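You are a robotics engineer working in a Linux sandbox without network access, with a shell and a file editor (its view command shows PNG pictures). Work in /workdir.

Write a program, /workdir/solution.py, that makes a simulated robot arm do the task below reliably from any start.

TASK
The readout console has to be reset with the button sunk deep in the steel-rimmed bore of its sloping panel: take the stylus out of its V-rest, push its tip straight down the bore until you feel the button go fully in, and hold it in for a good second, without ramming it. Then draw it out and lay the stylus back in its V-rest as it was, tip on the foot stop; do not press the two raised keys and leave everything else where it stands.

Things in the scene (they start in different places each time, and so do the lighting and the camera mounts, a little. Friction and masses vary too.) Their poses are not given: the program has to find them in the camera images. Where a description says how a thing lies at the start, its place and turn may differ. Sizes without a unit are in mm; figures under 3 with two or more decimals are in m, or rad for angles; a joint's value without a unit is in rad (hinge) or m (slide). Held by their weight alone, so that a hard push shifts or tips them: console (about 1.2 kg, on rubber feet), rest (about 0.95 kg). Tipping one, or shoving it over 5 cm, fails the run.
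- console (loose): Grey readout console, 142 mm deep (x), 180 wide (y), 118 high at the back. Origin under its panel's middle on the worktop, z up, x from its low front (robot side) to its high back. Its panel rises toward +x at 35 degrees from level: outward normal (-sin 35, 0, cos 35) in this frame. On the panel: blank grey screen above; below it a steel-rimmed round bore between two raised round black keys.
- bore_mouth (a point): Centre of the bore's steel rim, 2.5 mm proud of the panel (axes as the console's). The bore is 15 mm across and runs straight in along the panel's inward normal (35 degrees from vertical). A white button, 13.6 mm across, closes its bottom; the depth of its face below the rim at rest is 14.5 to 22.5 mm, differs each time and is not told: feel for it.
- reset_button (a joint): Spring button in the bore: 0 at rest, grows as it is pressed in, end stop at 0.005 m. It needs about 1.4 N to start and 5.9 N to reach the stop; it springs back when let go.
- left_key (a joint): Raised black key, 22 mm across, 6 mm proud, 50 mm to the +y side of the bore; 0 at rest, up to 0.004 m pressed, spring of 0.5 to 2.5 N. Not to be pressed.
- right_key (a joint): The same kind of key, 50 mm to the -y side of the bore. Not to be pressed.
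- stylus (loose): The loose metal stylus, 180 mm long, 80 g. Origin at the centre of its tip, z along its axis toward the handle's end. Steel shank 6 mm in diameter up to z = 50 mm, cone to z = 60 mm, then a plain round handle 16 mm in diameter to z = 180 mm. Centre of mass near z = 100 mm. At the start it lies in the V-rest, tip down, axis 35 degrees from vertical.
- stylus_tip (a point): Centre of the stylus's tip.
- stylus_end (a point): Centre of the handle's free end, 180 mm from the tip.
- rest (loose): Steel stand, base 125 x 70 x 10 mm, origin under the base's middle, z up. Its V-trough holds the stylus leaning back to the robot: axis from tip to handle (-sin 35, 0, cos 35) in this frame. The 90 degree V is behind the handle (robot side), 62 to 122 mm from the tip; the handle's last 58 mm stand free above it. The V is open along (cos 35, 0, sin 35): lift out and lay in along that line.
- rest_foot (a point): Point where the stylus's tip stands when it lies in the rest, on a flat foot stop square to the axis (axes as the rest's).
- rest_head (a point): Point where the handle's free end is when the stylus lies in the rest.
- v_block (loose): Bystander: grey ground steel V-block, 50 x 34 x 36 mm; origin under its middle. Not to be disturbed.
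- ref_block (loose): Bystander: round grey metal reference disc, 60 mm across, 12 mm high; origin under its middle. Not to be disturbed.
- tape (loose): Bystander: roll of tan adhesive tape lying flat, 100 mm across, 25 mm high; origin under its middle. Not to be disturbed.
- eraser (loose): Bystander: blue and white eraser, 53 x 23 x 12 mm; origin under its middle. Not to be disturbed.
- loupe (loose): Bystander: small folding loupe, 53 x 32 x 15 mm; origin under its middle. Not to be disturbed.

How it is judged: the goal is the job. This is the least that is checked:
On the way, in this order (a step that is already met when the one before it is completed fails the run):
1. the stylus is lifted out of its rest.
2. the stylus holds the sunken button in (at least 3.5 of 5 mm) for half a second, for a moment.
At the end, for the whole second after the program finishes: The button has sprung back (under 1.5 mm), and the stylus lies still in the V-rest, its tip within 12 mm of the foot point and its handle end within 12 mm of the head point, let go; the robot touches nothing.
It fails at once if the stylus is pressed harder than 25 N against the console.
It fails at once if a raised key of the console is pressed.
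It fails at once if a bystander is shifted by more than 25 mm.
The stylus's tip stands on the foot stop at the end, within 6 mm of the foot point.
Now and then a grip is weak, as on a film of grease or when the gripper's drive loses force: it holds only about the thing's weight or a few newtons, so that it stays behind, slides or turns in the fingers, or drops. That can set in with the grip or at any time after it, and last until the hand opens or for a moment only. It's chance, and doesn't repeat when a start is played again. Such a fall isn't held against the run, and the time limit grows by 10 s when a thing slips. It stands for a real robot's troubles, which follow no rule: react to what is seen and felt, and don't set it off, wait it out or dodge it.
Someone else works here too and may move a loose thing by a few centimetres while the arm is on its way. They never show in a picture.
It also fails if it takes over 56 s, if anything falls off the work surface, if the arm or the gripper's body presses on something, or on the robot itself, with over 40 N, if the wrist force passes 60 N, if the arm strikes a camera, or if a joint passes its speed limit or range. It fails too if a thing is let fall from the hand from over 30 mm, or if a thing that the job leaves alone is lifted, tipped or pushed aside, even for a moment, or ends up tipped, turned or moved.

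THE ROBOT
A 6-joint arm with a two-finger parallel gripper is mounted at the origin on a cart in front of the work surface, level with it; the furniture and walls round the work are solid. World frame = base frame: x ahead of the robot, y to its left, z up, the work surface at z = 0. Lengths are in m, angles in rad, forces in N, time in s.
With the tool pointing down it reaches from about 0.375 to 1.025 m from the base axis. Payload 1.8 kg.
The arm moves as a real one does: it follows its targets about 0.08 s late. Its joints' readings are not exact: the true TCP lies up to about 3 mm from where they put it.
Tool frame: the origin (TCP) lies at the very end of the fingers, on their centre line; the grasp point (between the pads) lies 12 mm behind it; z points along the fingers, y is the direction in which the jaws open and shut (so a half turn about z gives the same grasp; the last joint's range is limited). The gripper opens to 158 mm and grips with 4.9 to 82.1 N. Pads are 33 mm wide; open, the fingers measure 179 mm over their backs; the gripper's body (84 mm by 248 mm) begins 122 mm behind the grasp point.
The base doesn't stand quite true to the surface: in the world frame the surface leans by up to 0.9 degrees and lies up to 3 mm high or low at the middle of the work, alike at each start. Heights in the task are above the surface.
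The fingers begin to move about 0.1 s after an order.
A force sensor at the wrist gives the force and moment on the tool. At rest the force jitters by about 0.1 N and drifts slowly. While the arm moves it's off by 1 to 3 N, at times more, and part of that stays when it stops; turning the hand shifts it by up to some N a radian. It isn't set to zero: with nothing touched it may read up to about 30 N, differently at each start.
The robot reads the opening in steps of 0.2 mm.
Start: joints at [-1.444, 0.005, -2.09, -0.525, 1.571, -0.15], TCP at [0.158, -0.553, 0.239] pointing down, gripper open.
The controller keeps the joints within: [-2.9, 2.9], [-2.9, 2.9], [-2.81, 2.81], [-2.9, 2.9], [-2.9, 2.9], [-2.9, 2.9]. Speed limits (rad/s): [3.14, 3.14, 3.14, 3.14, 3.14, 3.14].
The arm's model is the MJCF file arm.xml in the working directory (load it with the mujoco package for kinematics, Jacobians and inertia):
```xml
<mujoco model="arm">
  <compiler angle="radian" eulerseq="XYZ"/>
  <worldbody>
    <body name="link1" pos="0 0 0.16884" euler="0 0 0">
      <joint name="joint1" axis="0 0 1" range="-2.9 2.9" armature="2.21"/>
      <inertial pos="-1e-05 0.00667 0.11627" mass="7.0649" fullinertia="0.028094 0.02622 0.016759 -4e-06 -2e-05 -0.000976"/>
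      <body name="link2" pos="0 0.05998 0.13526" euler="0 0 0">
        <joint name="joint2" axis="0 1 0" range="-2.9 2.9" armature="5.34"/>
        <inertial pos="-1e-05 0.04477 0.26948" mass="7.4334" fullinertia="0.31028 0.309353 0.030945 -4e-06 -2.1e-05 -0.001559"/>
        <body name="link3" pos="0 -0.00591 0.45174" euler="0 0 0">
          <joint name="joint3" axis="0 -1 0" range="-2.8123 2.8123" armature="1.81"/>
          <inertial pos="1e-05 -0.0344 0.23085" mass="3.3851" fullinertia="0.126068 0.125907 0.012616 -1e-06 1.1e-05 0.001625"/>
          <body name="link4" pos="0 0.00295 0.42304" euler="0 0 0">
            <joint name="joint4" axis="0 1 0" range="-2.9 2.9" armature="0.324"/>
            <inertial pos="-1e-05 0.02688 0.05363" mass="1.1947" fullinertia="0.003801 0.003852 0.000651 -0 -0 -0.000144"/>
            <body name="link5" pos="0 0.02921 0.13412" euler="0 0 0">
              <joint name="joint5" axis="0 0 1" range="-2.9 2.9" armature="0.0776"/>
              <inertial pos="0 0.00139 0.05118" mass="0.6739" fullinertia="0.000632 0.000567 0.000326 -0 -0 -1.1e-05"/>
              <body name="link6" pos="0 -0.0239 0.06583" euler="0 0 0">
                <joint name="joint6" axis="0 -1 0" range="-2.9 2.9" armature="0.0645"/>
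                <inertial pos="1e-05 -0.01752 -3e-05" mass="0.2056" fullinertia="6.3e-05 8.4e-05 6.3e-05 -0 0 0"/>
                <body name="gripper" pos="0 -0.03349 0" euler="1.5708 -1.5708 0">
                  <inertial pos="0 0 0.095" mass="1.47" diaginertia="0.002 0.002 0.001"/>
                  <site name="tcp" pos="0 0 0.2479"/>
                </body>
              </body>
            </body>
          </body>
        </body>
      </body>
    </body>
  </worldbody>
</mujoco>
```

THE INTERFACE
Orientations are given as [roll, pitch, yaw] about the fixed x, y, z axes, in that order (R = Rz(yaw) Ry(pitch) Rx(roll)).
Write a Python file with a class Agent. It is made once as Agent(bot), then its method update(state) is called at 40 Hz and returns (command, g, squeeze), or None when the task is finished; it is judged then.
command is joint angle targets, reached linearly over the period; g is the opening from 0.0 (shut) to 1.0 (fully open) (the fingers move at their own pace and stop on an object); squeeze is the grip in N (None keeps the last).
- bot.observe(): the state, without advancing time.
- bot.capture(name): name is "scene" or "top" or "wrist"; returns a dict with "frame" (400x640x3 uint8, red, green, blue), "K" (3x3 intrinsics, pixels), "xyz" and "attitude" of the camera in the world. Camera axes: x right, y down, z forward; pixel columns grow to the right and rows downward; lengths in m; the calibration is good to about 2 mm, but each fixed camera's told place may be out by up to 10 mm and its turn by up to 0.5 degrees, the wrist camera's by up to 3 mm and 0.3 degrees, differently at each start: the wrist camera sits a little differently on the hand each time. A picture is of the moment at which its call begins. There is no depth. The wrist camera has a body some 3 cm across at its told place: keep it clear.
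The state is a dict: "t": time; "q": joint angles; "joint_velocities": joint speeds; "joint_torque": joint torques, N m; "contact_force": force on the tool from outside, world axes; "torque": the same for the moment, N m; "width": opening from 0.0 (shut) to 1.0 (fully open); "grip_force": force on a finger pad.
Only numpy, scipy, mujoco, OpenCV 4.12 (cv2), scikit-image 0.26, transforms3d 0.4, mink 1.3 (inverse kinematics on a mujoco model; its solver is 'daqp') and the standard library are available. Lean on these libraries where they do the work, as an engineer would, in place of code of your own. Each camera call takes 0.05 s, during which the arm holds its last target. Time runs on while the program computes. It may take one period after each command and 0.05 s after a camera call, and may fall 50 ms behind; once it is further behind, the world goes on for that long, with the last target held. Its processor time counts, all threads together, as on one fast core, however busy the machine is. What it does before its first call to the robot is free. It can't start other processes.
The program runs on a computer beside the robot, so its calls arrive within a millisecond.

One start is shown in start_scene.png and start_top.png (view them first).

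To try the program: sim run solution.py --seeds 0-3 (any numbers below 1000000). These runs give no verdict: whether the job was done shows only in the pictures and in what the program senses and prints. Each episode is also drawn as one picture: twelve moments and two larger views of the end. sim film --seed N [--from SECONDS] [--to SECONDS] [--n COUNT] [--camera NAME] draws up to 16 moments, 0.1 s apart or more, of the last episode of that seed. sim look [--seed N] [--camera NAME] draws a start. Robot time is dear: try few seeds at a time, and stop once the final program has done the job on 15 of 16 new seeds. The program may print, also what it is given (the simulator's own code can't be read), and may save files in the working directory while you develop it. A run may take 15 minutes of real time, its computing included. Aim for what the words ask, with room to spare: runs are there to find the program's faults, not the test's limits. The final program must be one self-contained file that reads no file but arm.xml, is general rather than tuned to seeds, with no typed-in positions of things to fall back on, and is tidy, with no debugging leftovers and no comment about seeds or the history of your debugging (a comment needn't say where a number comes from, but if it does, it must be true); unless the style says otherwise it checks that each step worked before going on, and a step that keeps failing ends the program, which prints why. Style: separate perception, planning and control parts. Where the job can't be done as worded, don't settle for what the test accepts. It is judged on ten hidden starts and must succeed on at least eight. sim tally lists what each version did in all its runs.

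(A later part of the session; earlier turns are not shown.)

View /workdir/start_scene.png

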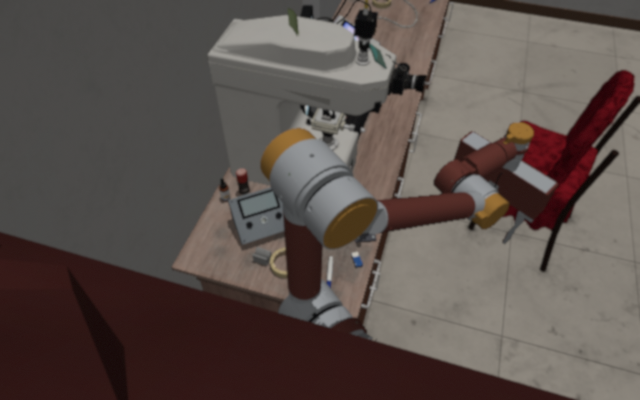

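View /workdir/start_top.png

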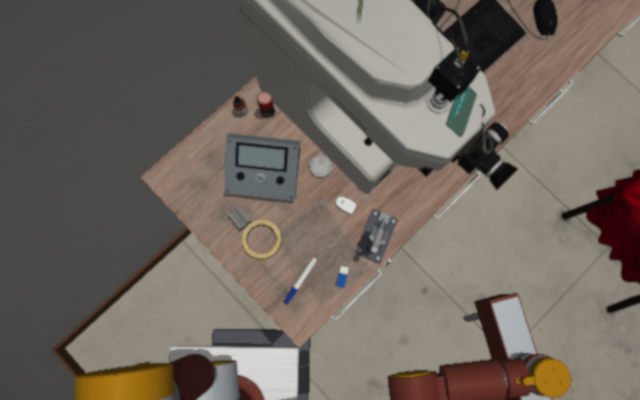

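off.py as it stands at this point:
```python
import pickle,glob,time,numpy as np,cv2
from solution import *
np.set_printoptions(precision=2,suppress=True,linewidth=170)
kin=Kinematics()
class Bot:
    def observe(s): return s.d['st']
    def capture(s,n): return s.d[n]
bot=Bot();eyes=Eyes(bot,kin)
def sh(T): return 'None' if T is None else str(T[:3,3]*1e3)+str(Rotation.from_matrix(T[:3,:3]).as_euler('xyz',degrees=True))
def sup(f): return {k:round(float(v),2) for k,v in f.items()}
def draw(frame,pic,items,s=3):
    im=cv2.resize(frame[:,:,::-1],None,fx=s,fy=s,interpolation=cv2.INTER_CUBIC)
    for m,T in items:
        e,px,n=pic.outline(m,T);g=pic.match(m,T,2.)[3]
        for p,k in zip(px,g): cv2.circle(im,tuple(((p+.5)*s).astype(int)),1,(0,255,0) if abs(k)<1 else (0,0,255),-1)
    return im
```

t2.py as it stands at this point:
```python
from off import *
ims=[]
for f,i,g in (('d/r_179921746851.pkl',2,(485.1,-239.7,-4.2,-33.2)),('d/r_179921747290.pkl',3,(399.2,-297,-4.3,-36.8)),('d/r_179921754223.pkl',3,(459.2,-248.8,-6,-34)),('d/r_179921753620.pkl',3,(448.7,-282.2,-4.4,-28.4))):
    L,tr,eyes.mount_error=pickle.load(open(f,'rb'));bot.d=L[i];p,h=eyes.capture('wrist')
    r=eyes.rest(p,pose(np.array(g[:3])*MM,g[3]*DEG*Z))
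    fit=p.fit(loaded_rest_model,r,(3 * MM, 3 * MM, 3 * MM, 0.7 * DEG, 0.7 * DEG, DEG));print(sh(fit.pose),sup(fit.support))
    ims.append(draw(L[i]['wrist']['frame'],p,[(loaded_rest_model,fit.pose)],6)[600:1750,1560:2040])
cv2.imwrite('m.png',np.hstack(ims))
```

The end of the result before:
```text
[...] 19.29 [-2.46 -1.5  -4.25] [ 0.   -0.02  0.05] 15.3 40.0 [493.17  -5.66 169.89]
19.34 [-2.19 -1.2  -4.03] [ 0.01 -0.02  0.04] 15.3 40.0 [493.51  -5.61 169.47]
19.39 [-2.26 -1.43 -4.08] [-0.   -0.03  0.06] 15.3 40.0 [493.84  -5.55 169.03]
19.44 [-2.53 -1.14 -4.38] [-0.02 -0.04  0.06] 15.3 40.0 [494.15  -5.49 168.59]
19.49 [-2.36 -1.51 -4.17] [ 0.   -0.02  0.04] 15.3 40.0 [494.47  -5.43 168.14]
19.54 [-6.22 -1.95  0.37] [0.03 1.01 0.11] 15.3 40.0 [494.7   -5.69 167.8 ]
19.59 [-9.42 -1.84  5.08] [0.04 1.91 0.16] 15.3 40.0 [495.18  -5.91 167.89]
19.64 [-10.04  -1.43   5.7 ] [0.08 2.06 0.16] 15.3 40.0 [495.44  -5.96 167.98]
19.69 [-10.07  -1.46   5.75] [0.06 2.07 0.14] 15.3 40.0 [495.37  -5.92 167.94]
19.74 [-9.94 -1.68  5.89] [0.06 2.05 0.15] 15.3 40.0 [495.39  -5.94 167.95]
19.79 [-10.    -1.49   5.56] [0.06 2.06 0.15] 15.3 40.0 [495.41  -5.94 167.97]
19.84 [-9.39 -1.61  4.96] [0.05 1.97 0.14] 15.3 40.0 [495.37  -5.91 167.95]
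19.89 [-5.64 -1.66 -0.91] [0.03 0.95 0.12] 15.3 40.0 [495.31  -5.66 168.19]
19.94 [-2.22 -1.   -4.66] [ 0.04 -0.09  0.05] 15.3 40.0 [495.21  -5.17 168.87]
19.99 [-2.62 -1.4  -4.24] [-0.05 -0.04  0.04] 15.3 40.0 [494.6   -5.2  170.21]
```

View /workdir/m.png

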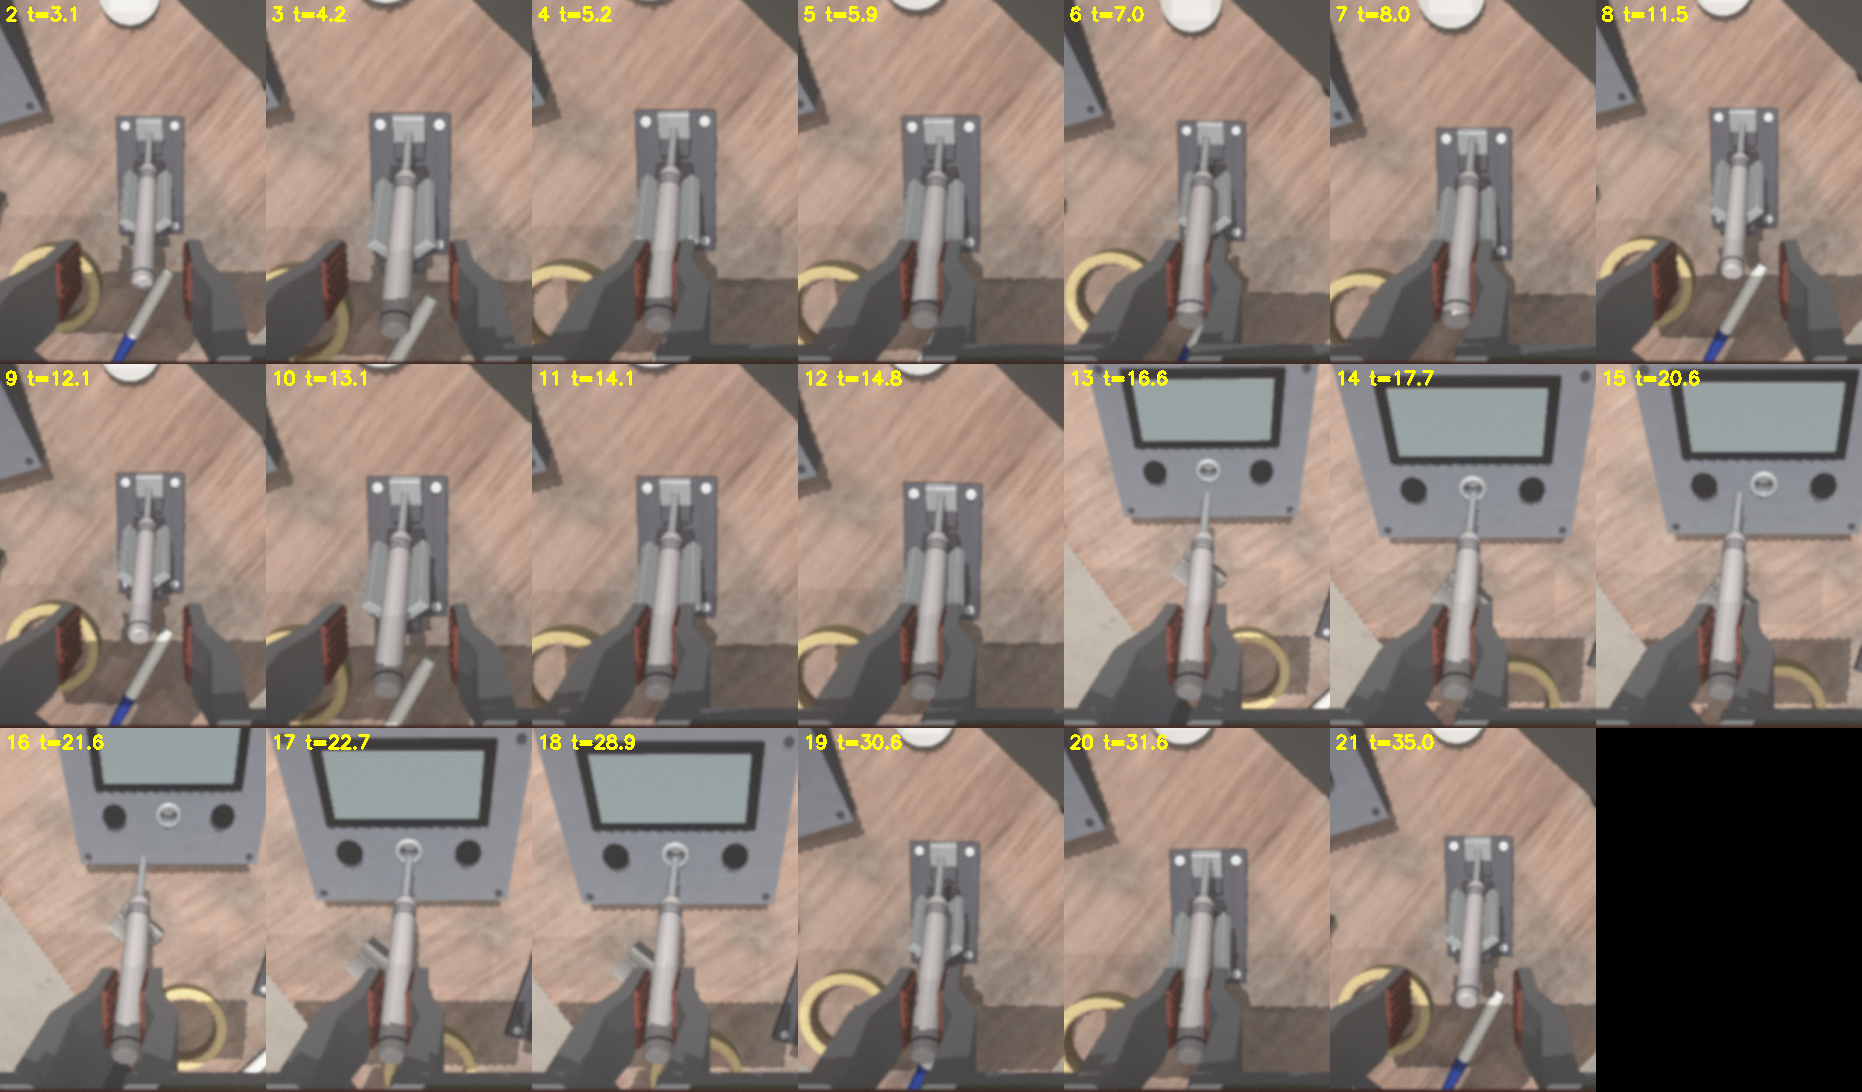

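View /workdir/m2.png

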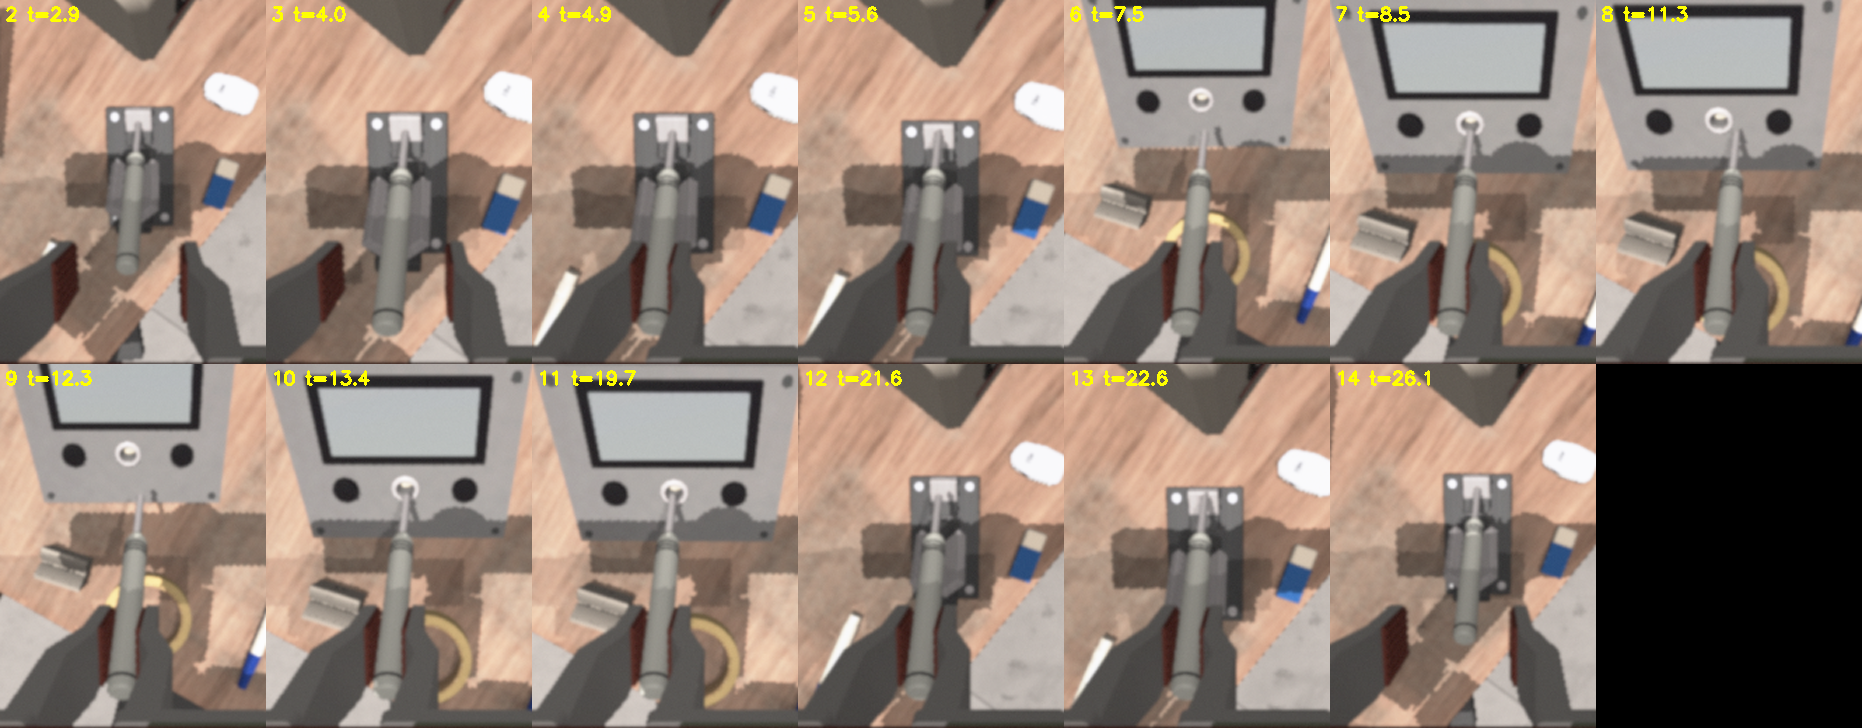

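```bash
cd /workdir; cat > t4.py <<'E'
from off import *
for f in sorted(glob.glob('d/r_*.pkl')):
    L,tr,eyes.mount_error=pickle.load(open(f,'rb'));bot.d=L[0];eyes.mount_error=np.eye(4);eyes.calibrate_wrist(.158);bot.d=L[1];p,_=eyes.capture('top');r=eyes.survey(p,rest_model).pose;print(f)
    for i,d in enumerate(L[2:],2):
        bot.d=d;p,h=eyes.capture('wrist')
        if d['st']['width']>.3:
            r=eyes.rest(p,r);fit=p.fit(loaded_rest_model,r,(3 * MM, 3 * MM, 3 * MM, 0.7 * DEG, 0.7 * DEG, DEG));r=fit.pose
            print('  ',i,'R',np.array(list(fit.support.values())))
        else:
            g=eyes.held_stylus(p,h,NOMINAL_GRIP)
            print('  ',i,'      H',sh(g),g is not None and np.array(list(p.support(stylus_model,h@g).values())))
E
OMP_NUM_THREADS=1 python t4.py
```

```text
d/r_179921746851.pkl
   2 R [0.93 0.88 1.   0.93 0.5  0.93 0.44 1.  ]
d/r_179921747290.pkl
   2 R [0.79 0.85 1.   0.86 0.69 0.88 0.81 1.  ]
   3 R [0.86 0.78 1.   1.   0.5  0.75 0.88 1.  ]
d/r_179921753620.pkl
   2 R [1.   0.82 1.   1.   0.91 0.82 0.94 1.  ]
   3 R [1.   0.75 0.22 1.   0.91 0.75 0.75 1.  ]
   4       H [ 85.44  -0.05 108.01][-179.99   34.92   -0.  ] [1.   0.67 0.93 0.88 0.94 1.  ]
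   5       H [ 85.57   0.03 108.6 ][179.94  35.13  -0.  ] [1.   0.33 1.   0.88 0.81 1.  ]
   6       H [ 85.3   -0.23 107.38][-179.88   34.7    -0.  ] [0.93 0.89 0.93 0.97 1.   1.  ]
   7       H [ 85.    -0.49 107.34][-179.74   34.48   -0.  ] [1.   0.67 0.93 0.94 1.   0.33]
   8       H [ 85.68  -0.54 108.  ][-179.79   35.04    0.  ] [0.93 0.78 0.93 0.94 1.   1.  ]
   9       H [ 85.22  -0.11 108.71][-180.     34.94   -0.  ] [1.   0.67 1.   0.91 1.   0.67]
   10       H [ 85.45  -0.4  108.56][-179.91   35.06    0.  ] [1.   0.44 1.   0.94 0.56 1.  ]
   11 R [0.5  0.87 0.89 1.   0.88 0.8  0.62 1.  ]
d/r_179921754223.pkl
   2 R [0.86 0.87 1.   0.93 0.72 0.85 0.94 0.67]
   3 R [0.86 0.75 0.67 1.   0.72 0.75 0.75 1.  ]
   4       H [ 85.93   1.24 105.57][179.61  35.03  -0.  ] [0.86 0.78 1.   0.62 0.81 1.  ]
   5       H [ 86.55  -0.   106.69][179.94  35.63  -0.  ] [0.86 0.56 1.   0.59 0.88 1.  ]
   6       H [ 85.97   1.18 106.19][179.57  35.15  -0.  ] [1.   0.56 1.   0.69 0.94 1.  ]
   7       H [ 86.5   -0.11 107.13][179.96  35.64  -0.  ] [1.   0.33 1.   0.84 0.94 1.  ]
   8       H [ 86.67  -0.13 107.42][179.93  35.79  -0.  ] [1.   0.33 1.   0.81 0.88 1.  ]
   9       H [ 86.01   0.21 106.28][179.89  35.2   -0.  ] [0.93 0.67 1.   0.62 0.75 1.  ]
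   10       H [ 84.85  -0.27 104.7 ][-179.79   34.23   -0.  ] [0.86 0.78 1.   0.56 0.88 1.  ]
   11 R [0.43 0.87 0.89 1.   0.97 0.93 0.44 0.  ]
d/r_179921768112.pkl
   2 R [0.79 0.88 1.   0.86 0.5  0.88 0.81 1.  ]
   3 R [0.86 0.78 1.   1.   0.53 0.75 0.81 1.  ]
   4       H [ 84.76  -0.52 107.91][-179.82   34.89   -0.  ] [0.86 0.78 1.   0.78 0.62 1.  ]
   5       H [ 84.86  -0.11 108.31][-179.97   35.03    0.  ] [0.86 0.78 1.   0.56 0.62 1.  ]
   6       H [ 84.74   0.41 108.68][179.83  35.04  -0.  ] [1.   0.44 1.   0.88 0.94 1.  ]
   7       H [ 84.8    1.19 108.86][179.53  35.1   -0.  ] [1.   0.33 1.   0.81 0.94 0.67]
   8       H [ 84.64   1.23 108.76][179.51  35.     0.  ] [1.   0.44 1.   0.81 0.88 1.  ]
   9       H [ 84.71  -0.19 108.45][-179.96   34.94   -0.  ] [0.93 0.78 1.   0.72 1.   1.  ]
   10       H [ 84.73   1.07 108.44][179.61  34.98   0.  ] [0.86 0.78 1.   0.59 0.69 1.  ]
   11 R [0.86 0.85 1.   0.79 0.66 0.88 0.94 1.  ]
d/r_179921768322.pkl
   2 R [0.86 0.87 1.   1.   0.5  0.93 0.88 1.  ]
   3 R [0.86 0.78 0.89 1.   0.66 0.75 0.69 1.  ]
   4       H [ 86.5    0.84 106.69][179.81  35.18  -0.  ] [0.86 0.89 1.   0.72 0.62 1.  ]
   5       H [ 86.19   0.3  106.59][179.98  34.94   0.  ] [0.86 0.89 1.   0.41 0.62 0.  ]
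   6       H [ 86.44  -0.03 106.13][-179.93   35.04    0.  ] [1.   0.89 1.   0.62 0.62 1.  ]
   7       H [ 86.46   0.54 106.36][179.86  35.11  -0.  ] [1.   0.78 1.   0.59 0.44 1.  ]
   8       H [ 86.05   0.48 105.85][179.92  34.74   0.  ] [1.   0.89 1.   0.59 0.44 1.  ]
   9       H [ 86.39  -0.12 106.73][-179.93   35.11    0.  ] [1.   0.89 1.   0.5  0.88 1.  ]
   10       H [ 86.1   -0.95 106.64][-179.59   34.91   -0.  ] [0.86 0.89 1.   0.47 0.75 1.  ]
   11 R [0.71 0.87 1.   1.   0.75 0.9  0.56 0.  ]
d/r_179921769358.pkl
   2 R [0.86 0.88 0.67 1.   0.56 0.88 0.88 1.  ]
   3 R [0.86 0.77 1.   1.   0.69 0.75 0.69 1.  ]
   4       H [ 84.83  -0.04 108.49][179.95  35.18  -0.  ] [0.86 0.67 1.   0.66 0.69 1.  ]
   5       H [ 85.08  -0.65 108.76][-179.89   35.36    0.  ] [0.93 0.56 1.   0.81 0.56 1.  ]
   6       H [ 84.87   0.74 108.65][179.66  35.21  -0.  ] [0.86 0.56 1.   0.84 0.81 1.  ]
   7       H [ 85.26  -0.96 108.17][-179.68   35.37    0.  ] [0.93 0.56 1.   0.81 0.94 0.33]
   8       H [ 85.22  -0.88 108.35][-179.72   35.36    0.  ] [0.93 0.44 1.   0.84 0.94 1.  ]
   9       H [ 84.42   0.18 108.45][179.88  34.93   0.  ] [1.   0.78 1.   0.72 0.81 1.  ]
   10       H [ 84.98  -0.21 108.49][-180.     35.28    0.  ] [0.86 0.78 1.   0.84 0.62 1.  ]
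   11 R [0.86 0.85 1.   1.   0.56 0.82 0.94 1.  ]
d/r_179921771027.pkl
   2 R [0.86 0.83 1.   1.   0.5  0.88 0.88 1.  ]
   3 R [0.93 0.75 1.   1.   0.44 0.75 0.88 1.  ]
   4       H [ 85.1   -0.15 107.68][179.96  35.11  -0.  ] [0.93 0.78 1.   0.66 0.81 1.  ]
   5       H [ 85.29  -0.93 107.82][-179.78   35.26    0.  ] [0.93 0.44 1.   0.62 0.75 0.67]
   6       H [ 85.48   0.89 107.69][179.56  35.35  -0.  ] [1.   0.44 1.   0.94 0.56 1.  ]
   7       H [ 85.3    0.27 108.05][179.8  35.3  -0. ] [1.   0.33 1.   0.97 0.81 1.  ]
   8       H [ 84.28   0.48 106.8 ][179.84  34.42   0.  ] [0.93 0.78 1.   0.91 0.81 1.  ]
   9       H [ 84.89   0.68 107.05][179.7   34.87   0.  ] [1.   0.67 1.   0.94 0.69 1.  ]
   10       H [ 85.2    0.25 107.9 ][179.83  35.22  -0.  ] [1.   0.44 1.   0.88 0.81 1.  ]
   11       H [ 84.78   0.13 107.46][179.91  34.88   0.  ] [1.   0.56 1.   0.91 0.75 1.  ]
   12       H [ 84.85   0.07 107.4 ][179.93  34.91   0.  ] [0.93 0.44 1.   0.62 1.   1.  ]
   13       H [ 84.53  -1.12 107.5 ][-179.67   34.74   -0.  ] [0.86 0.33 1.   0.66 0.75 1.  ]
   14 R [0.29 0.87 0.78 1.   0.53 0.88 0.94 0.  ]
d/r_179921776822.pkl
   2 R [0.86 0.9  1.   1.   0.72 0.88 0.81 1.  ]
   3 R [0.86 0.77 0.11 1.   0.69 0.72 0.88 1.  ]
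   4       H [ 85.03  -1.09 108.1 ][-179.68   35.02    0.  ] [0.93 0.22 0.93 0.78 0.81 1.  ]
   5       H [ 85.17  -0.3  109.05][179.99  35.2   -0.  ] [0.93 0.44 0.93 0.81 0.88 1.  ]
   6       H [ 84.93  -0.59 108.08][-179.81   34.95   -0.  ] [1.   0.78 0.93 0.97 0.88 1.  ]
   7       H [ 85.22  -0.33 108.38][-179.94   35.19    0.  ] [1.   0.78 0.93 0.97 0.81 1.  ]
   8       H [ 85.17  -0.4  108.35][-179.91   35.15    0.  ] [1.   0.78 0.93 0.97 0.69 0.67]
   9       H [ 85.06  -0.65 109.4 ][-179.86   35.16    0.  ] [1.   0.44 0.93 0.75 1.   1.  ]
   10       H [ 85.15  -0.06 108.74][179.93  35.17  -0.  ] [0.93 0.33 0.93 0.81 0.94 1.  ]
   11 R [0.86 0.85 1.   1.   0.69 0.82 0.94 0.67]
d/r_179921777961.pkl
   2 R [0.86 0.83 1.   0.86 0.62 0.82 0.5  0.67]
   3 R [0.93 0.8  0.89 1.   0.72 0.8  0.56 0.33]
   4       H [ 85.93  -0.11 107.48][-179.91   35.2     0.  ] [0.93 0.78 0.93 0.66 0.5  0.  ]
   5       H [ 85.84   0.36 106.97][179.96  35.07  -0.  ] [0.93 0.89 0.93 0.81 0.75 0.  ]
   6       H [ 85.85   0.07 107.24][-179.98   35.13    0.  ] [0.93 1.   0.93 0.91 0.69 1.  ]
   7       H [ 85.92  -0.04 107.06][-179.92   35.13    0.  ] [0.86 0.89 0.93 0.91 0.5  0.67]
   8       H [ 85.65   0.13 107.29][-179.99   35.03    0.  ] [0.93 1.   0.93 0.88 0.56 1.  ]
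   9       H [ 85.4   -0.29 107.65][-179.83   34.94   -0.  ] [1.   0.89 0.93 0.88 0.44 0.  ]
   10       H [ 84.76   0.18 106.6 ][-179.94   34.33   -0.  ] [0.93 0.89 0.93 0.91 0.75 1.  ]
   11 R [0.5  0.9  1.   1.   0.62 0.93 0.5  0.  ]
d/r_179921779377.pkl
   2 R [0.86 0.88 1.   1.   0.31 0.82 0.94 1.  ]
   3 R [0.86 0.78 0.78 1.   0.44 0.78 0.5  1.  ]
   4       H [ 84.57   0.09 106.7 ][-179.92   34.67   -0.  ] [0.86 0.67 1.   0.53 0.5  1.  ]
   5       H [ 84.9   -1.27 107.73][-179.54   35.05    0.  ] [0.93 0.67 1.   0.44 0.62 1.  ]
   6       H [ 84.85  -0.05 108.22][180.   35.1  -0. ] [1.   0.67 1.   0.81 0.62 1.  ]
   7       H [ 85.1    0.86 108.11][179.65  35.22  -0.  ] [1.   0.67 1.   0.75 1.   1.  ]
   8       H [ 84.74   0.54 108.41][179.75  35.05  -0.  ] [1.   0.78 1.   0.75 1.   1.  ]
   9       H [ 84.57  -0.93 107.91][-179.63   34.87   -0.  ] [1.   0.56 1.   0.75 0.88 1.  ]
   10       H [ 84.63  -1.12 107.84][-179.59   34.89   -0.  ] [0.93 0.67 1.   0.47 0.62 1.  ]
   11 R [0.86 0.87 1.   1.   0.31 0.85 0.62 1.  ]
d/r_179921783643.pkl
   2 R [0.86 0.9  0.56 1.   0.38 0.8  0.88 1.  ]
   3 R [0.86 0.82 0.56 1.   0.56 0.72 0.75 1.  ]
   4       H [ 86.03  -0.02 106.18][-179.83   34.81   -0.  ] [0.86 0.89 0.93 0.62 0.69 1.  ]
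   5       H [ 82.73   0.62 108.26][179.81  34.4    0.  ] [0.86 0.22 0.5  0.69 0.75 0.  ]
   6       H [ 84.04  -0.02 106.88][-179.99   35.5     0.  ] [0.93 0.11 0.36 0.59 0.75 0.  ]
   7       H [ 79.37  -1.33 112.09][-179.38   31.39    0.01] [0.86 0.89 1.   0.41 0.69 1.  ]
   8 R [0.79 0.87 0.89 0.93 0.56 0.8  0.62 0.67]
   9 R [0.71 0.87 0.89 0.86 0.66 0.82 0.56 1.  ]
   10 R [0.71 0.77 0.44 0.86 0.5  0.78 0.5  0.  ]
   11       H [ 85.15   0.93 105.72][179.82  35.31  -0.  ] [0.86 0.89 1.   0.69 0.81 1.  ]
   12       H [ 85.24   0.16 105.6 ][-179.91   35.37    0.  ] [0.86 0.89 0.93 0.44 0.94 0.  ]
   13       H [ 85.18  -0.06 105.6 ][-179.9   35.3    0. ] [1.   0.78 1.   0.56 0.56 1.  ]
   14       H [ 85.45  -0.51 105.36][-179.77   35.42    0.  ] [0.86 0.89 1.   0.69 0.62 0.  ]
   15       H [ 85.39  -0.39 106.06][-179.86   35.51    0.  ] [0.93 0.89 1.   0.69 0.5  1.  ]
   16       H [ 85.13   0.85 105.5 ][179.78  35.26  -0.  ] [1.   0.78 1.   0.59 0.94 1.  ]
   17       H [ 84.98  -0.3  105.56][-179.82   35.15    0.  ] [0.93 0.89 1.   0.66 0.56 0.  ]
   18       H [ 85.22  -0.68 105.68][-179.71   35.32    0.  ] [0.93 0.89 1.   0.66 0.69 1.  ]
   19       H [ 85.07  -0.17 105.9 ][-179.9    35.27    0.  ] [1.   0.78 1.   0.59 0.69 1.  ]
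   20       H [ 84.45  -0.3  104.59][-179.7    34.67   -0.  ] [0.86 0.89 1.   0.44 0.75 1.  ]
   21 R [0.14 0.85 0.67 0.93 0.56 0.85 0.94 0.  ]
```

```bash
cd /workdir; cat > t2.py <<'E'
from off import *
ims=[]
for f in ('d/r_179921783643.pkl','d/r_179921771027.pkl','d/r_179921754223.pkl'):
    L,tr,eyes.mount_error=pickle.load(open(f,'rb'));bot.d=L[1];p,_=eyes.capture('top');r=eyes.survey(p,rest_model).pose
    for i in (2,-1):
        bot.d=L[i];p,h=eyes.capture('wrist');r=eyes.rest(p,r)
        fit=p.fit(loaded_rest_model,r,(3 * MM, 3 * MM, 3 * MM, 0.7 * DEG, 0.7 * DEG, DEG));r=fit.pose
        s=p.fit(stylus_model,r@SEAT,(1e-4,1e-4,5*MM,1e-4,1e-4,1e-4),reaches=(4,3,2,1.5));print(sh(inv(r@SEAT)@s.pose),sup(s.support))
        u,v=(p.project(r[:3,3])*6).astype(int)
        ims.append(draw(L[i]['wrist']['frame'],p,[(loaded_rest_model,r)],6)[v-300:v+560,u-170:u+150])
    t1=tr[-1][1]['t'];z=None
    for q,s in tr[::2]:
        if t1-3.1<s['t']<t1-.9:
            if z is None:z=s['contact_force']
            print('%.2f'%s['t'],(r@SEAT)[:3,:3].T@(s['contact_force']-z),'%.1f'%(s['width']*158),apply(inv(r@SEAT),(kin.forward(s['q'])@NOMINAL_GRIP)[:3,3])*1e3)
cv2.imwrite('m.png',np.hstack(ims))
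E
python t2.py
```

View /workdir/m.png

```text
[ 0.01  0.02 -0.06][-0. -0. -0.] {'band': 0.86, 'cap': 0.56, 'groove': 1.0, 'handle': 0.34, 'shank': 0.88, 'tip': 1.0}
[ 0.02 -0.14 -0.01][ 0. -0.  0.] {'band': 0.21, 'cap': 1.0, 'groove': 0.93, 'handle': 0.5, 'shank': 0.94, 'tip': 0.0}
31.95 [0. 0. 0.] 15.3 [9.85 1.24 4.71]
32.00 [-0.68  0.46 -0.59] 15.3 [6.56 2.66 3.35]
32.05 [-0.94  0.74 -0.73] 15.3 [4.17 3.35 2.41]
32.10 [-1.19  0.55 -0.91] 15.3 [3.38 3.48 1.95]
32.15 [-0.44  0.95 -0.41] 15.3 [3.99 3.42 1.85]
32.20 [-0.13  0.56 -0.1 ] 15.3 [4.76 2.97 1.96]
32.25 [-0.43  0.36 -0.11] 15.3 [4.45 2.47 2.02]
32.30 [-0.91  0.6  -0.49] 15.3 [3.98 2.33 2.01]
32.35 [-0.7   0.46 -0.14] 15.3 [4.17 1.88 2.11]
32.40 [-0.24  0.2   0.05] 15.3 [4.39 1.37 2.21]
32.45 [-0.46  0.5   0.09] 15.3 [4.03 1.21 2.22]
32.50 [-0.75  0.34  0.02] 15.3 [3.8  1.05 2.21]
32.55 [0.03 0.26 0.04] 15.3 [3.84 0.91 2.03]
32.60 [-0.71  0.36  0.05] 15.3 [3.38 0.82 1.77]
32.65 [-0.71  0.35 -0.2 ] 15.3 [3.07 0.92 1.44]
32.70 [-0.64  0.72 -0.19] 15.3 [3.2  0.74 1.21]
32.75 [-0.27  0.21  0.09] 15.3 [3.16 0.42 1.02]
32.80 [-0.31  0.22 -0.31] 15.3 [2.96 0.48 0.74]
32.85 [-0.17  0.45 -0.37] 15.3 [2.78 0.49 0.49]
32.90 [-0.18  0.12 -0.09] 15.3 [2.78 0.35 0.26]
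32.95 [-0.45  0.29  0.04] 15.3 [2.78 0.32 0.02]
33.00 [-0.24  0.28 -0.1 ] 15.3 [ 2.65  0.29 -0.22]
33.05 [-0.54  0.2  -0.13] 15.3 [ 2.53  0.24 -0.46]
33.10 [-0.47  0.43  2.08] 15.3 [ 2.41  0.06 -0.64]
33.15 [-0.36  0.55  4.89] 15.3 [ 2.44 -0.23 -0.73]
33.20 [-0.07  0.7   5.39] 15.3 [ 2.41 -0.34 -0.76]
33.25 [-0.52  0.96  5.35] 15.3 [ 2.4  -0.29 -0.75]
33.30 [-0.37  0.73  5.34] 15.3 [ 2.45 -0.35 -0.75]
33.35 [-0.51  0.97  5.5 ] 15.3 [ 2.41 -0.32 -0.75]
33.40 [-0.41  1.01  5.19] 15.3 [ 2.41 -0.33 -0.75]
33.45 [-0.31  0.71  5.54] 15.3 [ 2.44 -0.35 -0.75]
33.50 [-0.26  1.08  5.39] 15.3 [ 2.42 -0.33 -0.75]
33.55 [-0.52  1.03  5.39] 15.3 [ 2.42 -0.36 -0.75]
33.60 [-0.55  0.88  5.29] 15.3 [ 2.43 -0.35 -0.75]
33.65 [-0.63  1.04  5.32] 15.3 [ 2.58 -0.39 -0.76]
33.70 [0.52 0.68 0.04] 21.8 [ 3.44 -0.32 -0.88]
33.75 [0.32 0.09 0.85] 33.8 [ 3.87 -0.73 -0.66]
33.80 [0.45 0.4  0.89] 47.8 [ 4.39 -0.68 -0.5 ]
33.85 [0.28 0.36 0.85] 55.8 [ 4.65 -0.83 -0.32]
33.90 [ 0.32 -0.12  0.75] 58.5 [ 4.83 -0.95 -0.18]
33.95 [0.33 0.12 0.8 ] 59.5 [ 5.04 -0.86 -0.1 ]
34.00 [-0.02  0.26  0.85] 59.8 [ 4.8  -0.86 -0.  ]
34.05 [-0.13  0.25  0.89] 60.0 [ 4.42 -0.63  0.  ]
34.10 [-0.1   0.09  0.78] 60.0 [ 4.23 -0.51  0.03]
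[ 0.01  0.01 -0.02][ 0. -0.  0.] {'band': 0.86, 'cap': 1.0, 'groove': 1.0, 'handle': 0.5, 'shank': 0.88, 'tip': 1.0}
[ 0.02  0.   -0.01][ 0. -0. -0.] {'band': 0.29, 'cap': 0.78, 'groove': 1.0, 'handle': 0.5, 'shank': 0.94, 'tip': 0.0}
23.01 [0. 0. 0.] 15.3 [7.13 3.03 3.61]
23.06 [-0.6   0.49  0.17] 15.3 [4.88 4.04 2.43]
23.11 [-0.35 -0.44  0.56] 15.3 [3.83 3.71 2.04]
23.16 [ 0.53 -0.43  0.67] 15.3 [4.29 3.07 2.07]
23.21 [ 1.21 -0.49  1.2 ] 15.3 [4.95 2.35 2.29]
23.26 [ 0.86 -0.55  0.77] 15.3 [4.62 2.   2.36]
23.31 [ 0.23 -0.32  0.4 ] 15.3 [4.05 1.86 2.38]
23.36 [ 0.58 -0.52  0.71] 15.3 [4.2  1.41 2.52]
23.41 [ 0.82 -0.8   0.97] 15.3 [4.39 0.91 2.67]
23.46 [ 0.67 -0.69  0.8 ] 15.3 [3.98 0.84 2.68]
23.51 [ 0.25 -0.45  0.53] 15.3 [3.74 0.79 2.67]
23.56 [ 0.99 -0.62  1.14] 15.3 [3.92 0.6  2.59]
23.61 [ 0.58 -0.83  0.92] 15.3 [3.55 0.63 2.32]
23.66 [ 0.26 -0.6   0.56] 15.3 [3.11 0.82 1.97]
23.71 [ 0.59 -0.72  1.06] 15.3 [3.2  0.65 1.74]
23.76 [ 0.64 -0.61  0.92] 15.3 [3.28 0.42 1.55]
23.81 [ 0.87 -0.58  0.71] 15.3 [3.11 0.51 1.26]
23.86 [ 0.23 -0.61  0.75] 15.3 [2.85 0.5  1.01]
23.91 [ 0.62 -0.78  0.87] 15.3 [2.82 0.39 0.79]
23.96 [ 0.65 -0.8   0.83] 15.3 [2.82 0.34 0.56]
24.01 [ 0.55 -1.07  1.  ] 15.3 [2.67 0.28 0.33]
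24.06 [ 0.63 -0.82  0.53] 15.3 [2.54 0.25 0.09]
24.11 [ 0.8  -0.57  2.57] 15.3 [ 2.41  0.06 -0.1 ]
24.16 [ 0.74 -0.08  4.79] 15.3 [ 2.37 -0.24 -0.17]
24.21 [0.67 0.47 6.38] 15.3 [ 2.33 -0.42 -0.24]
24.26 [0.64 0.67 6.4 ] 15.3 [ 2.31 -0.41 -0.23]
24.31 [0.85 0.67 6.23] 15.3 [ 2.39 -0.41 -0.23]
24.36 [0.67 0.63 6.45] 15.3 [ 2.32 -0.43 -0.24]
24.41 [0.63 0.36 6.42] 15.3 [ 2.33 -0.4  -0.24]
24.46 [0.89 0.27 6.15] 15.3 [ 2.37 -0.42 -0.23]
24.51 [0.59 0.5  6.5 ] 15.3 [ 2.31 -0.41 -0.24]
24.56 [0.34 0.53 6.32] 15.3 [ 2.36 -0.41 -0.24]
24.61 [0.66 0.35 4.82] 15.3 [ 2.63 -0.69 -0.19]
24.66 [ 0.59 -0.2   4.22] 15.3 [ 2.81 -0.91 -0.17]
24.71 [ 0.81 -1.19  1.36] 17.4 [ 3.15 -0.75 -0.26]
24.76 [ 1.07 -0.79  1.38] 27.4 [ 3.53 -0.62 -0.36]
24.81 [ 0.58 -1.01  1.7 ] 40.6 [ 3.5  -0.96 -0.21]
24.86 [ 1.24 -0.75  1.23] 52.7 [ 3.69 -0.76 -0.22]
24.91 [ 0.93 -0.31  1.5 ] 57.4 [ 3.93 -0.81 -0.03]
24.96 [ 1.38 -0.42  1.17] 59.1 [ 4.34 -1.07  0.15]
25.01 [ 1.06 -0.55  1.49] 59.7 [ 4.47 -1.1   0.29]
25.06 [ 1.17 -0.2   1.2 ] 59.8 [ 4.54 -1.03  0.35]
25.11 [ 1.29 -0.65  1.02] 60.0 [ 4.46 -1.06  0.46]
25.16 [ 1.11 -0.56  1.04] 60.0 [ 4.18 -0.76  0.51]
[ 0.01 -0.04 -0.05][ 0. -0.  0.] {'band': 0.86, 'cap': 1.0, 'groove': 0.93, 'handle': 0.75, 'shank': 0.94, 'tip': 0.67}
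[ 0.02 -0.02 -0.02][-0. -0.  0.] {'band': 0.43, 'cap': 0.89, 'groove': 1.0, 'handle': 0.97, 'shank': 0.5, 'tip': 0.0}
18.62 [0. 0. 0.] 15.3 [12.84  0.18  7.78]
18.67 [-0.6   0.32  0.19] 15.3 [10.55  0.29  6.69]
18.72 [-1.11 -0.18 -0.6 ] 15.3 [7.   0.25 5.44]
18.77 [-1.37  0.27 -0.61] 15.3 [3.82 0.53 4.34]
18.82 [-1.83  0.08 -0.77] 15.3 [2.09 0.49 3.66]
18.87 [-1.04 -0.14 -0.56] 15.3 [2.01 0.46 3.39]
18.92 [-0.49 -0.1  -0.45] 15.3 [2.92 0.5  3.39]
18.97 [-0.07 -0.1  -0.18] 15.3 [3.31 0.39 3.43]
19.02 [-0.81 -0.08 -0.58] 15.3 [2.82 0.49 3.37]
19.07 [-0.92 -0.01 -0.39] 15.3 [2.69 0.46 3.36]
19.12 [-0.81 -0.4  -0.46] 15.3 [3.16 0.44 3.4 ]
19.17 [-0.53 -0.13 -0.4 ] 15.3 [3.15 0.44 3.4 ]
19.22 [-0.92 -0.25 -0.51] 15.3 [2.75 0.47 3.36]
19.27 [-0.5  -0.27 -0.37] 15.3 [2.77 0.5  3.24]
19.32 [-0.32  0.04 -0.62] 15.3 [2.5  0.42 2.97]
19.37 [-0.92 -0.21 -0.47] 15.3 [1.95 0.21 2.65]
19.42 [-1.05 -0.15 -0.51] 15.3 [1.93 0.27 2.35]
19.47 [-0.58 -0.25 -0.27] 15.3 [2.15 0.17 2.11]
19.52 [-0.54  0.13 -0.45] 15.3 [2.02 0.21 1.84]
19.57 [-0.81 -0.   -0.33] 15.3 [1.74 0.21 1.58]
19.62 [-0.74  0.26 -0.38] 15.3 [1.7  0.17 1.32]
19.67 [-0.47  0.11 -0.26] 15.3 [1.72 0.17 1.08]
19.72 [-0.83 -0.08 -0.25] 15.3 [1.63 0.14 0.83]
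19.77 [-1.14  0.2   3.71] 15.3 [1.5  0.07 0.61]
19.82 [-0.96  0.29  6.41] 15.3 [1.7  0.08 0.52]
19.87 [-0.56  0.1   4.74] 15.3 [1.72 0.05 0.42]
19.92 [-0.72  0.1   4.23] 15.3 [1.7  0.07 0.44]
19.97 [-0.75  0.25  4.46] 15.3 [1.76 0.08 0.43]
20.02 [-0.79  0.22  4.19] 15.3 [1.72 0.05 0.43]
20.07 [-0.67  0.22  4.22] 15.3 [1.73 0.08 0.44]
20.12 [-0.78  0.25  4.49] 15.3 [1.75 0.05 0.43]
20.17 [-0.72  0.38  4.08] 15.3 [1.72 0.08 0.44]
20.22 [-0.67  0.25  4.34] 15.3 [1.74 0.06 0.43]
20.27 [-0.75  0.38  3.96] 15.3 [1.74 0.07 0.44]
20.32 [-0.74  0.1   4.17] 15.3 [1.99 0.06 0.43]
20.37 [-0.38  0.08 -0.08] 21.8 [2.53 0.06 0.38]
20.42 [-0.41 -0.23  0.09] 33.8 [ 2.93 -0.16  0.45]
20.47 [-0.32  0.56  0.63] 47.8 [3.26 0.1  0.62]
20.52 [-0.18  0.26  0.38] 55.8 [3.63 0.02 0.79]
20.57 [-0.09  0.01  0.18] 58.5 [ 3.91 -0.06  0.92]
20.62 [-0.14  0.15  0.08] 59.5 [4.04 0.07 1.04]
20.67 [-0.16  0.13  0.35] 59.8 [ 4.03 -0.03  1.13]
20.72 [ 0.05 -0.19  0.2 ] 60.0 [3.71 0.   1.19]
20.77 [-0.47  0.06  0.05] 60.0 [3.34 0.1  1.23]
```

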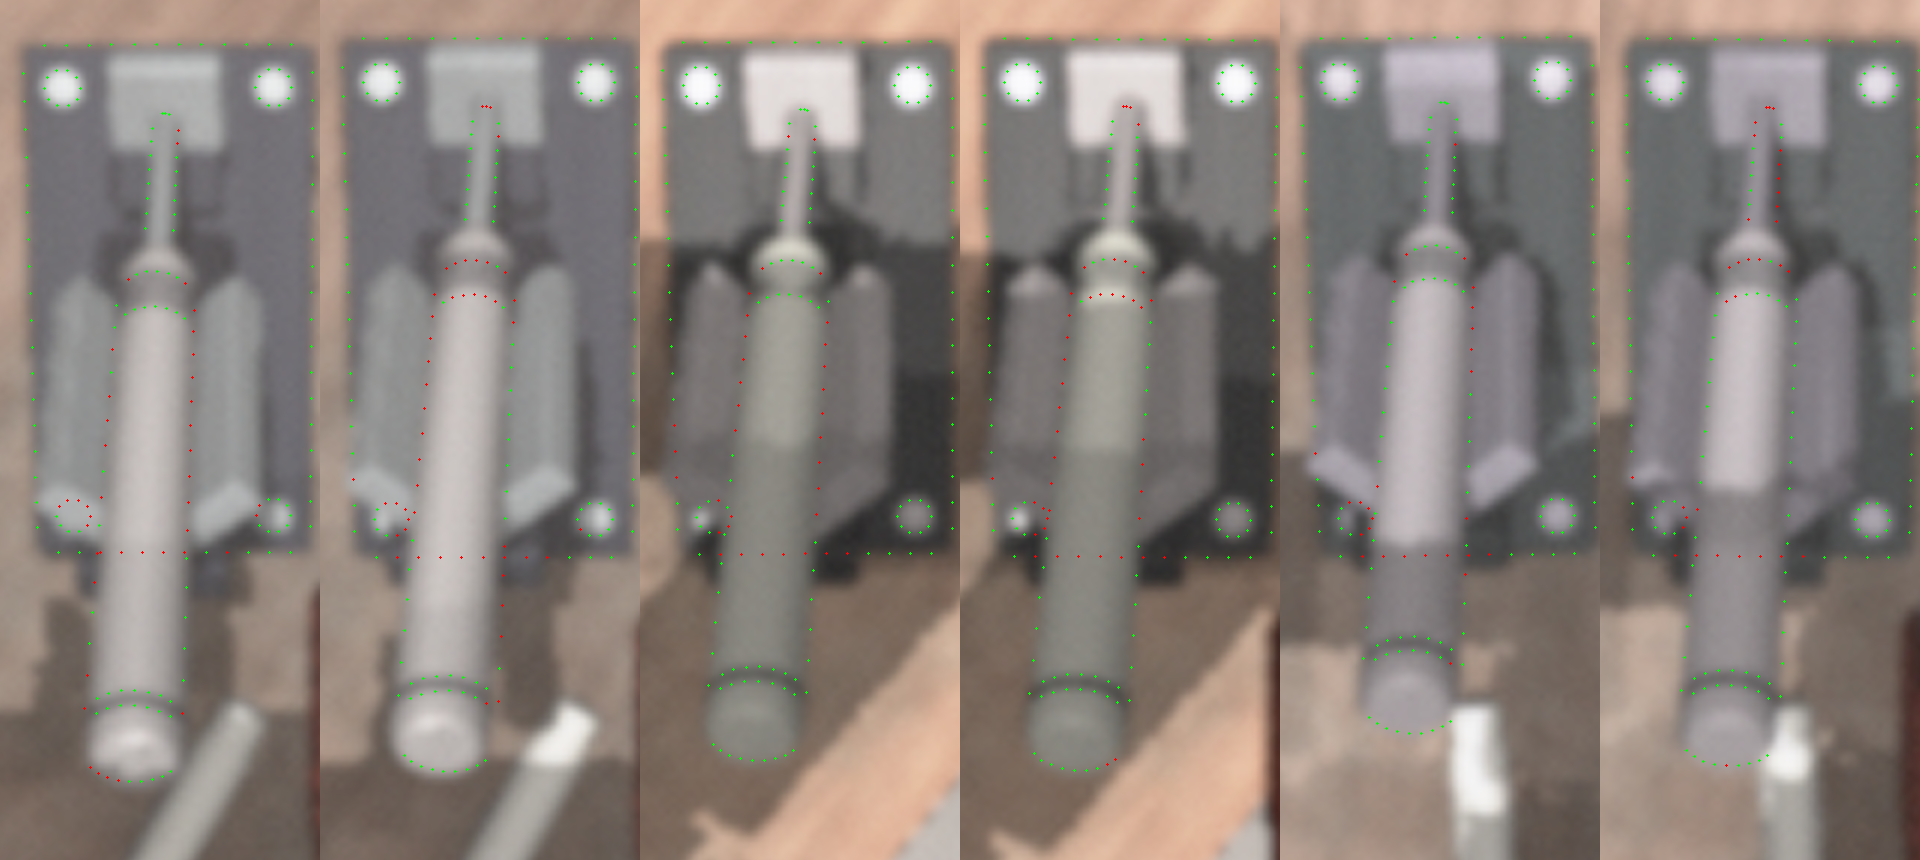

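```bash
cd /workdir; python -c "
from off import *
for f in sorted(glob.glob('d/r_*.pkl')):
    L,tr,_=pickle.load(open(f,'rb'))
    print(f,[(round(s['t'],2),round(s['grip_force'],1),round(s['width']*158,1)) for q,s in tr if s['width']*158<16.5 and s['grip_force']<38])
"; sim tally
```

View /workdir/pics/film_16_9.png

```text
d/r_179921746851.pkl []
d/r_179921747290.pkl []
d/r_179921753620.pkl []
d/r_179921754223.pkl []
d/r_179921768112.pkl []
d/r_179921768322.pkl []
d/r_179921769358.pkl []
d/r_179921771027.pkl []
d/r_179921776822.pkl []
d/r_179921777961.pkl []
d/r_179921779377.pkl []
d/r_179921783643.pkl [(5.49, 29.9, 15.4), (5.52, 12.5, 15.7), (5.54, 8.2, 15.7)]
version 1, p0.py: 2 runs, on seeds 1-2; peak wrist force 0 N, highest fall 0 mm, largest shift of a thing to be left alone 0 mm
version 2, p1.py: 1 runs, on seeds 1; peak wrist force 2 N, highest fall 0 mm, largest shift of a thing to be left alone 0 mm
version 3, p2.py: 1 runs, on seeds 1; peak wrist force 12 N, highest fall 0 mm, largest shift of a thing to be left alone 0 mm
version 4, dbg.py: 4 runs, on seeds 2-5; peak wrist force 11 N, highest fall 0 mm, largest shift of a thing to be left alone 0 mm
version 5, dbg.py: 8 runs, on seeds 5-12; peak wrist force 14 N, highest fall 0 mm, largest shift of a thing to be left alone 0 mm
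The program as it stands hasn't run.
```

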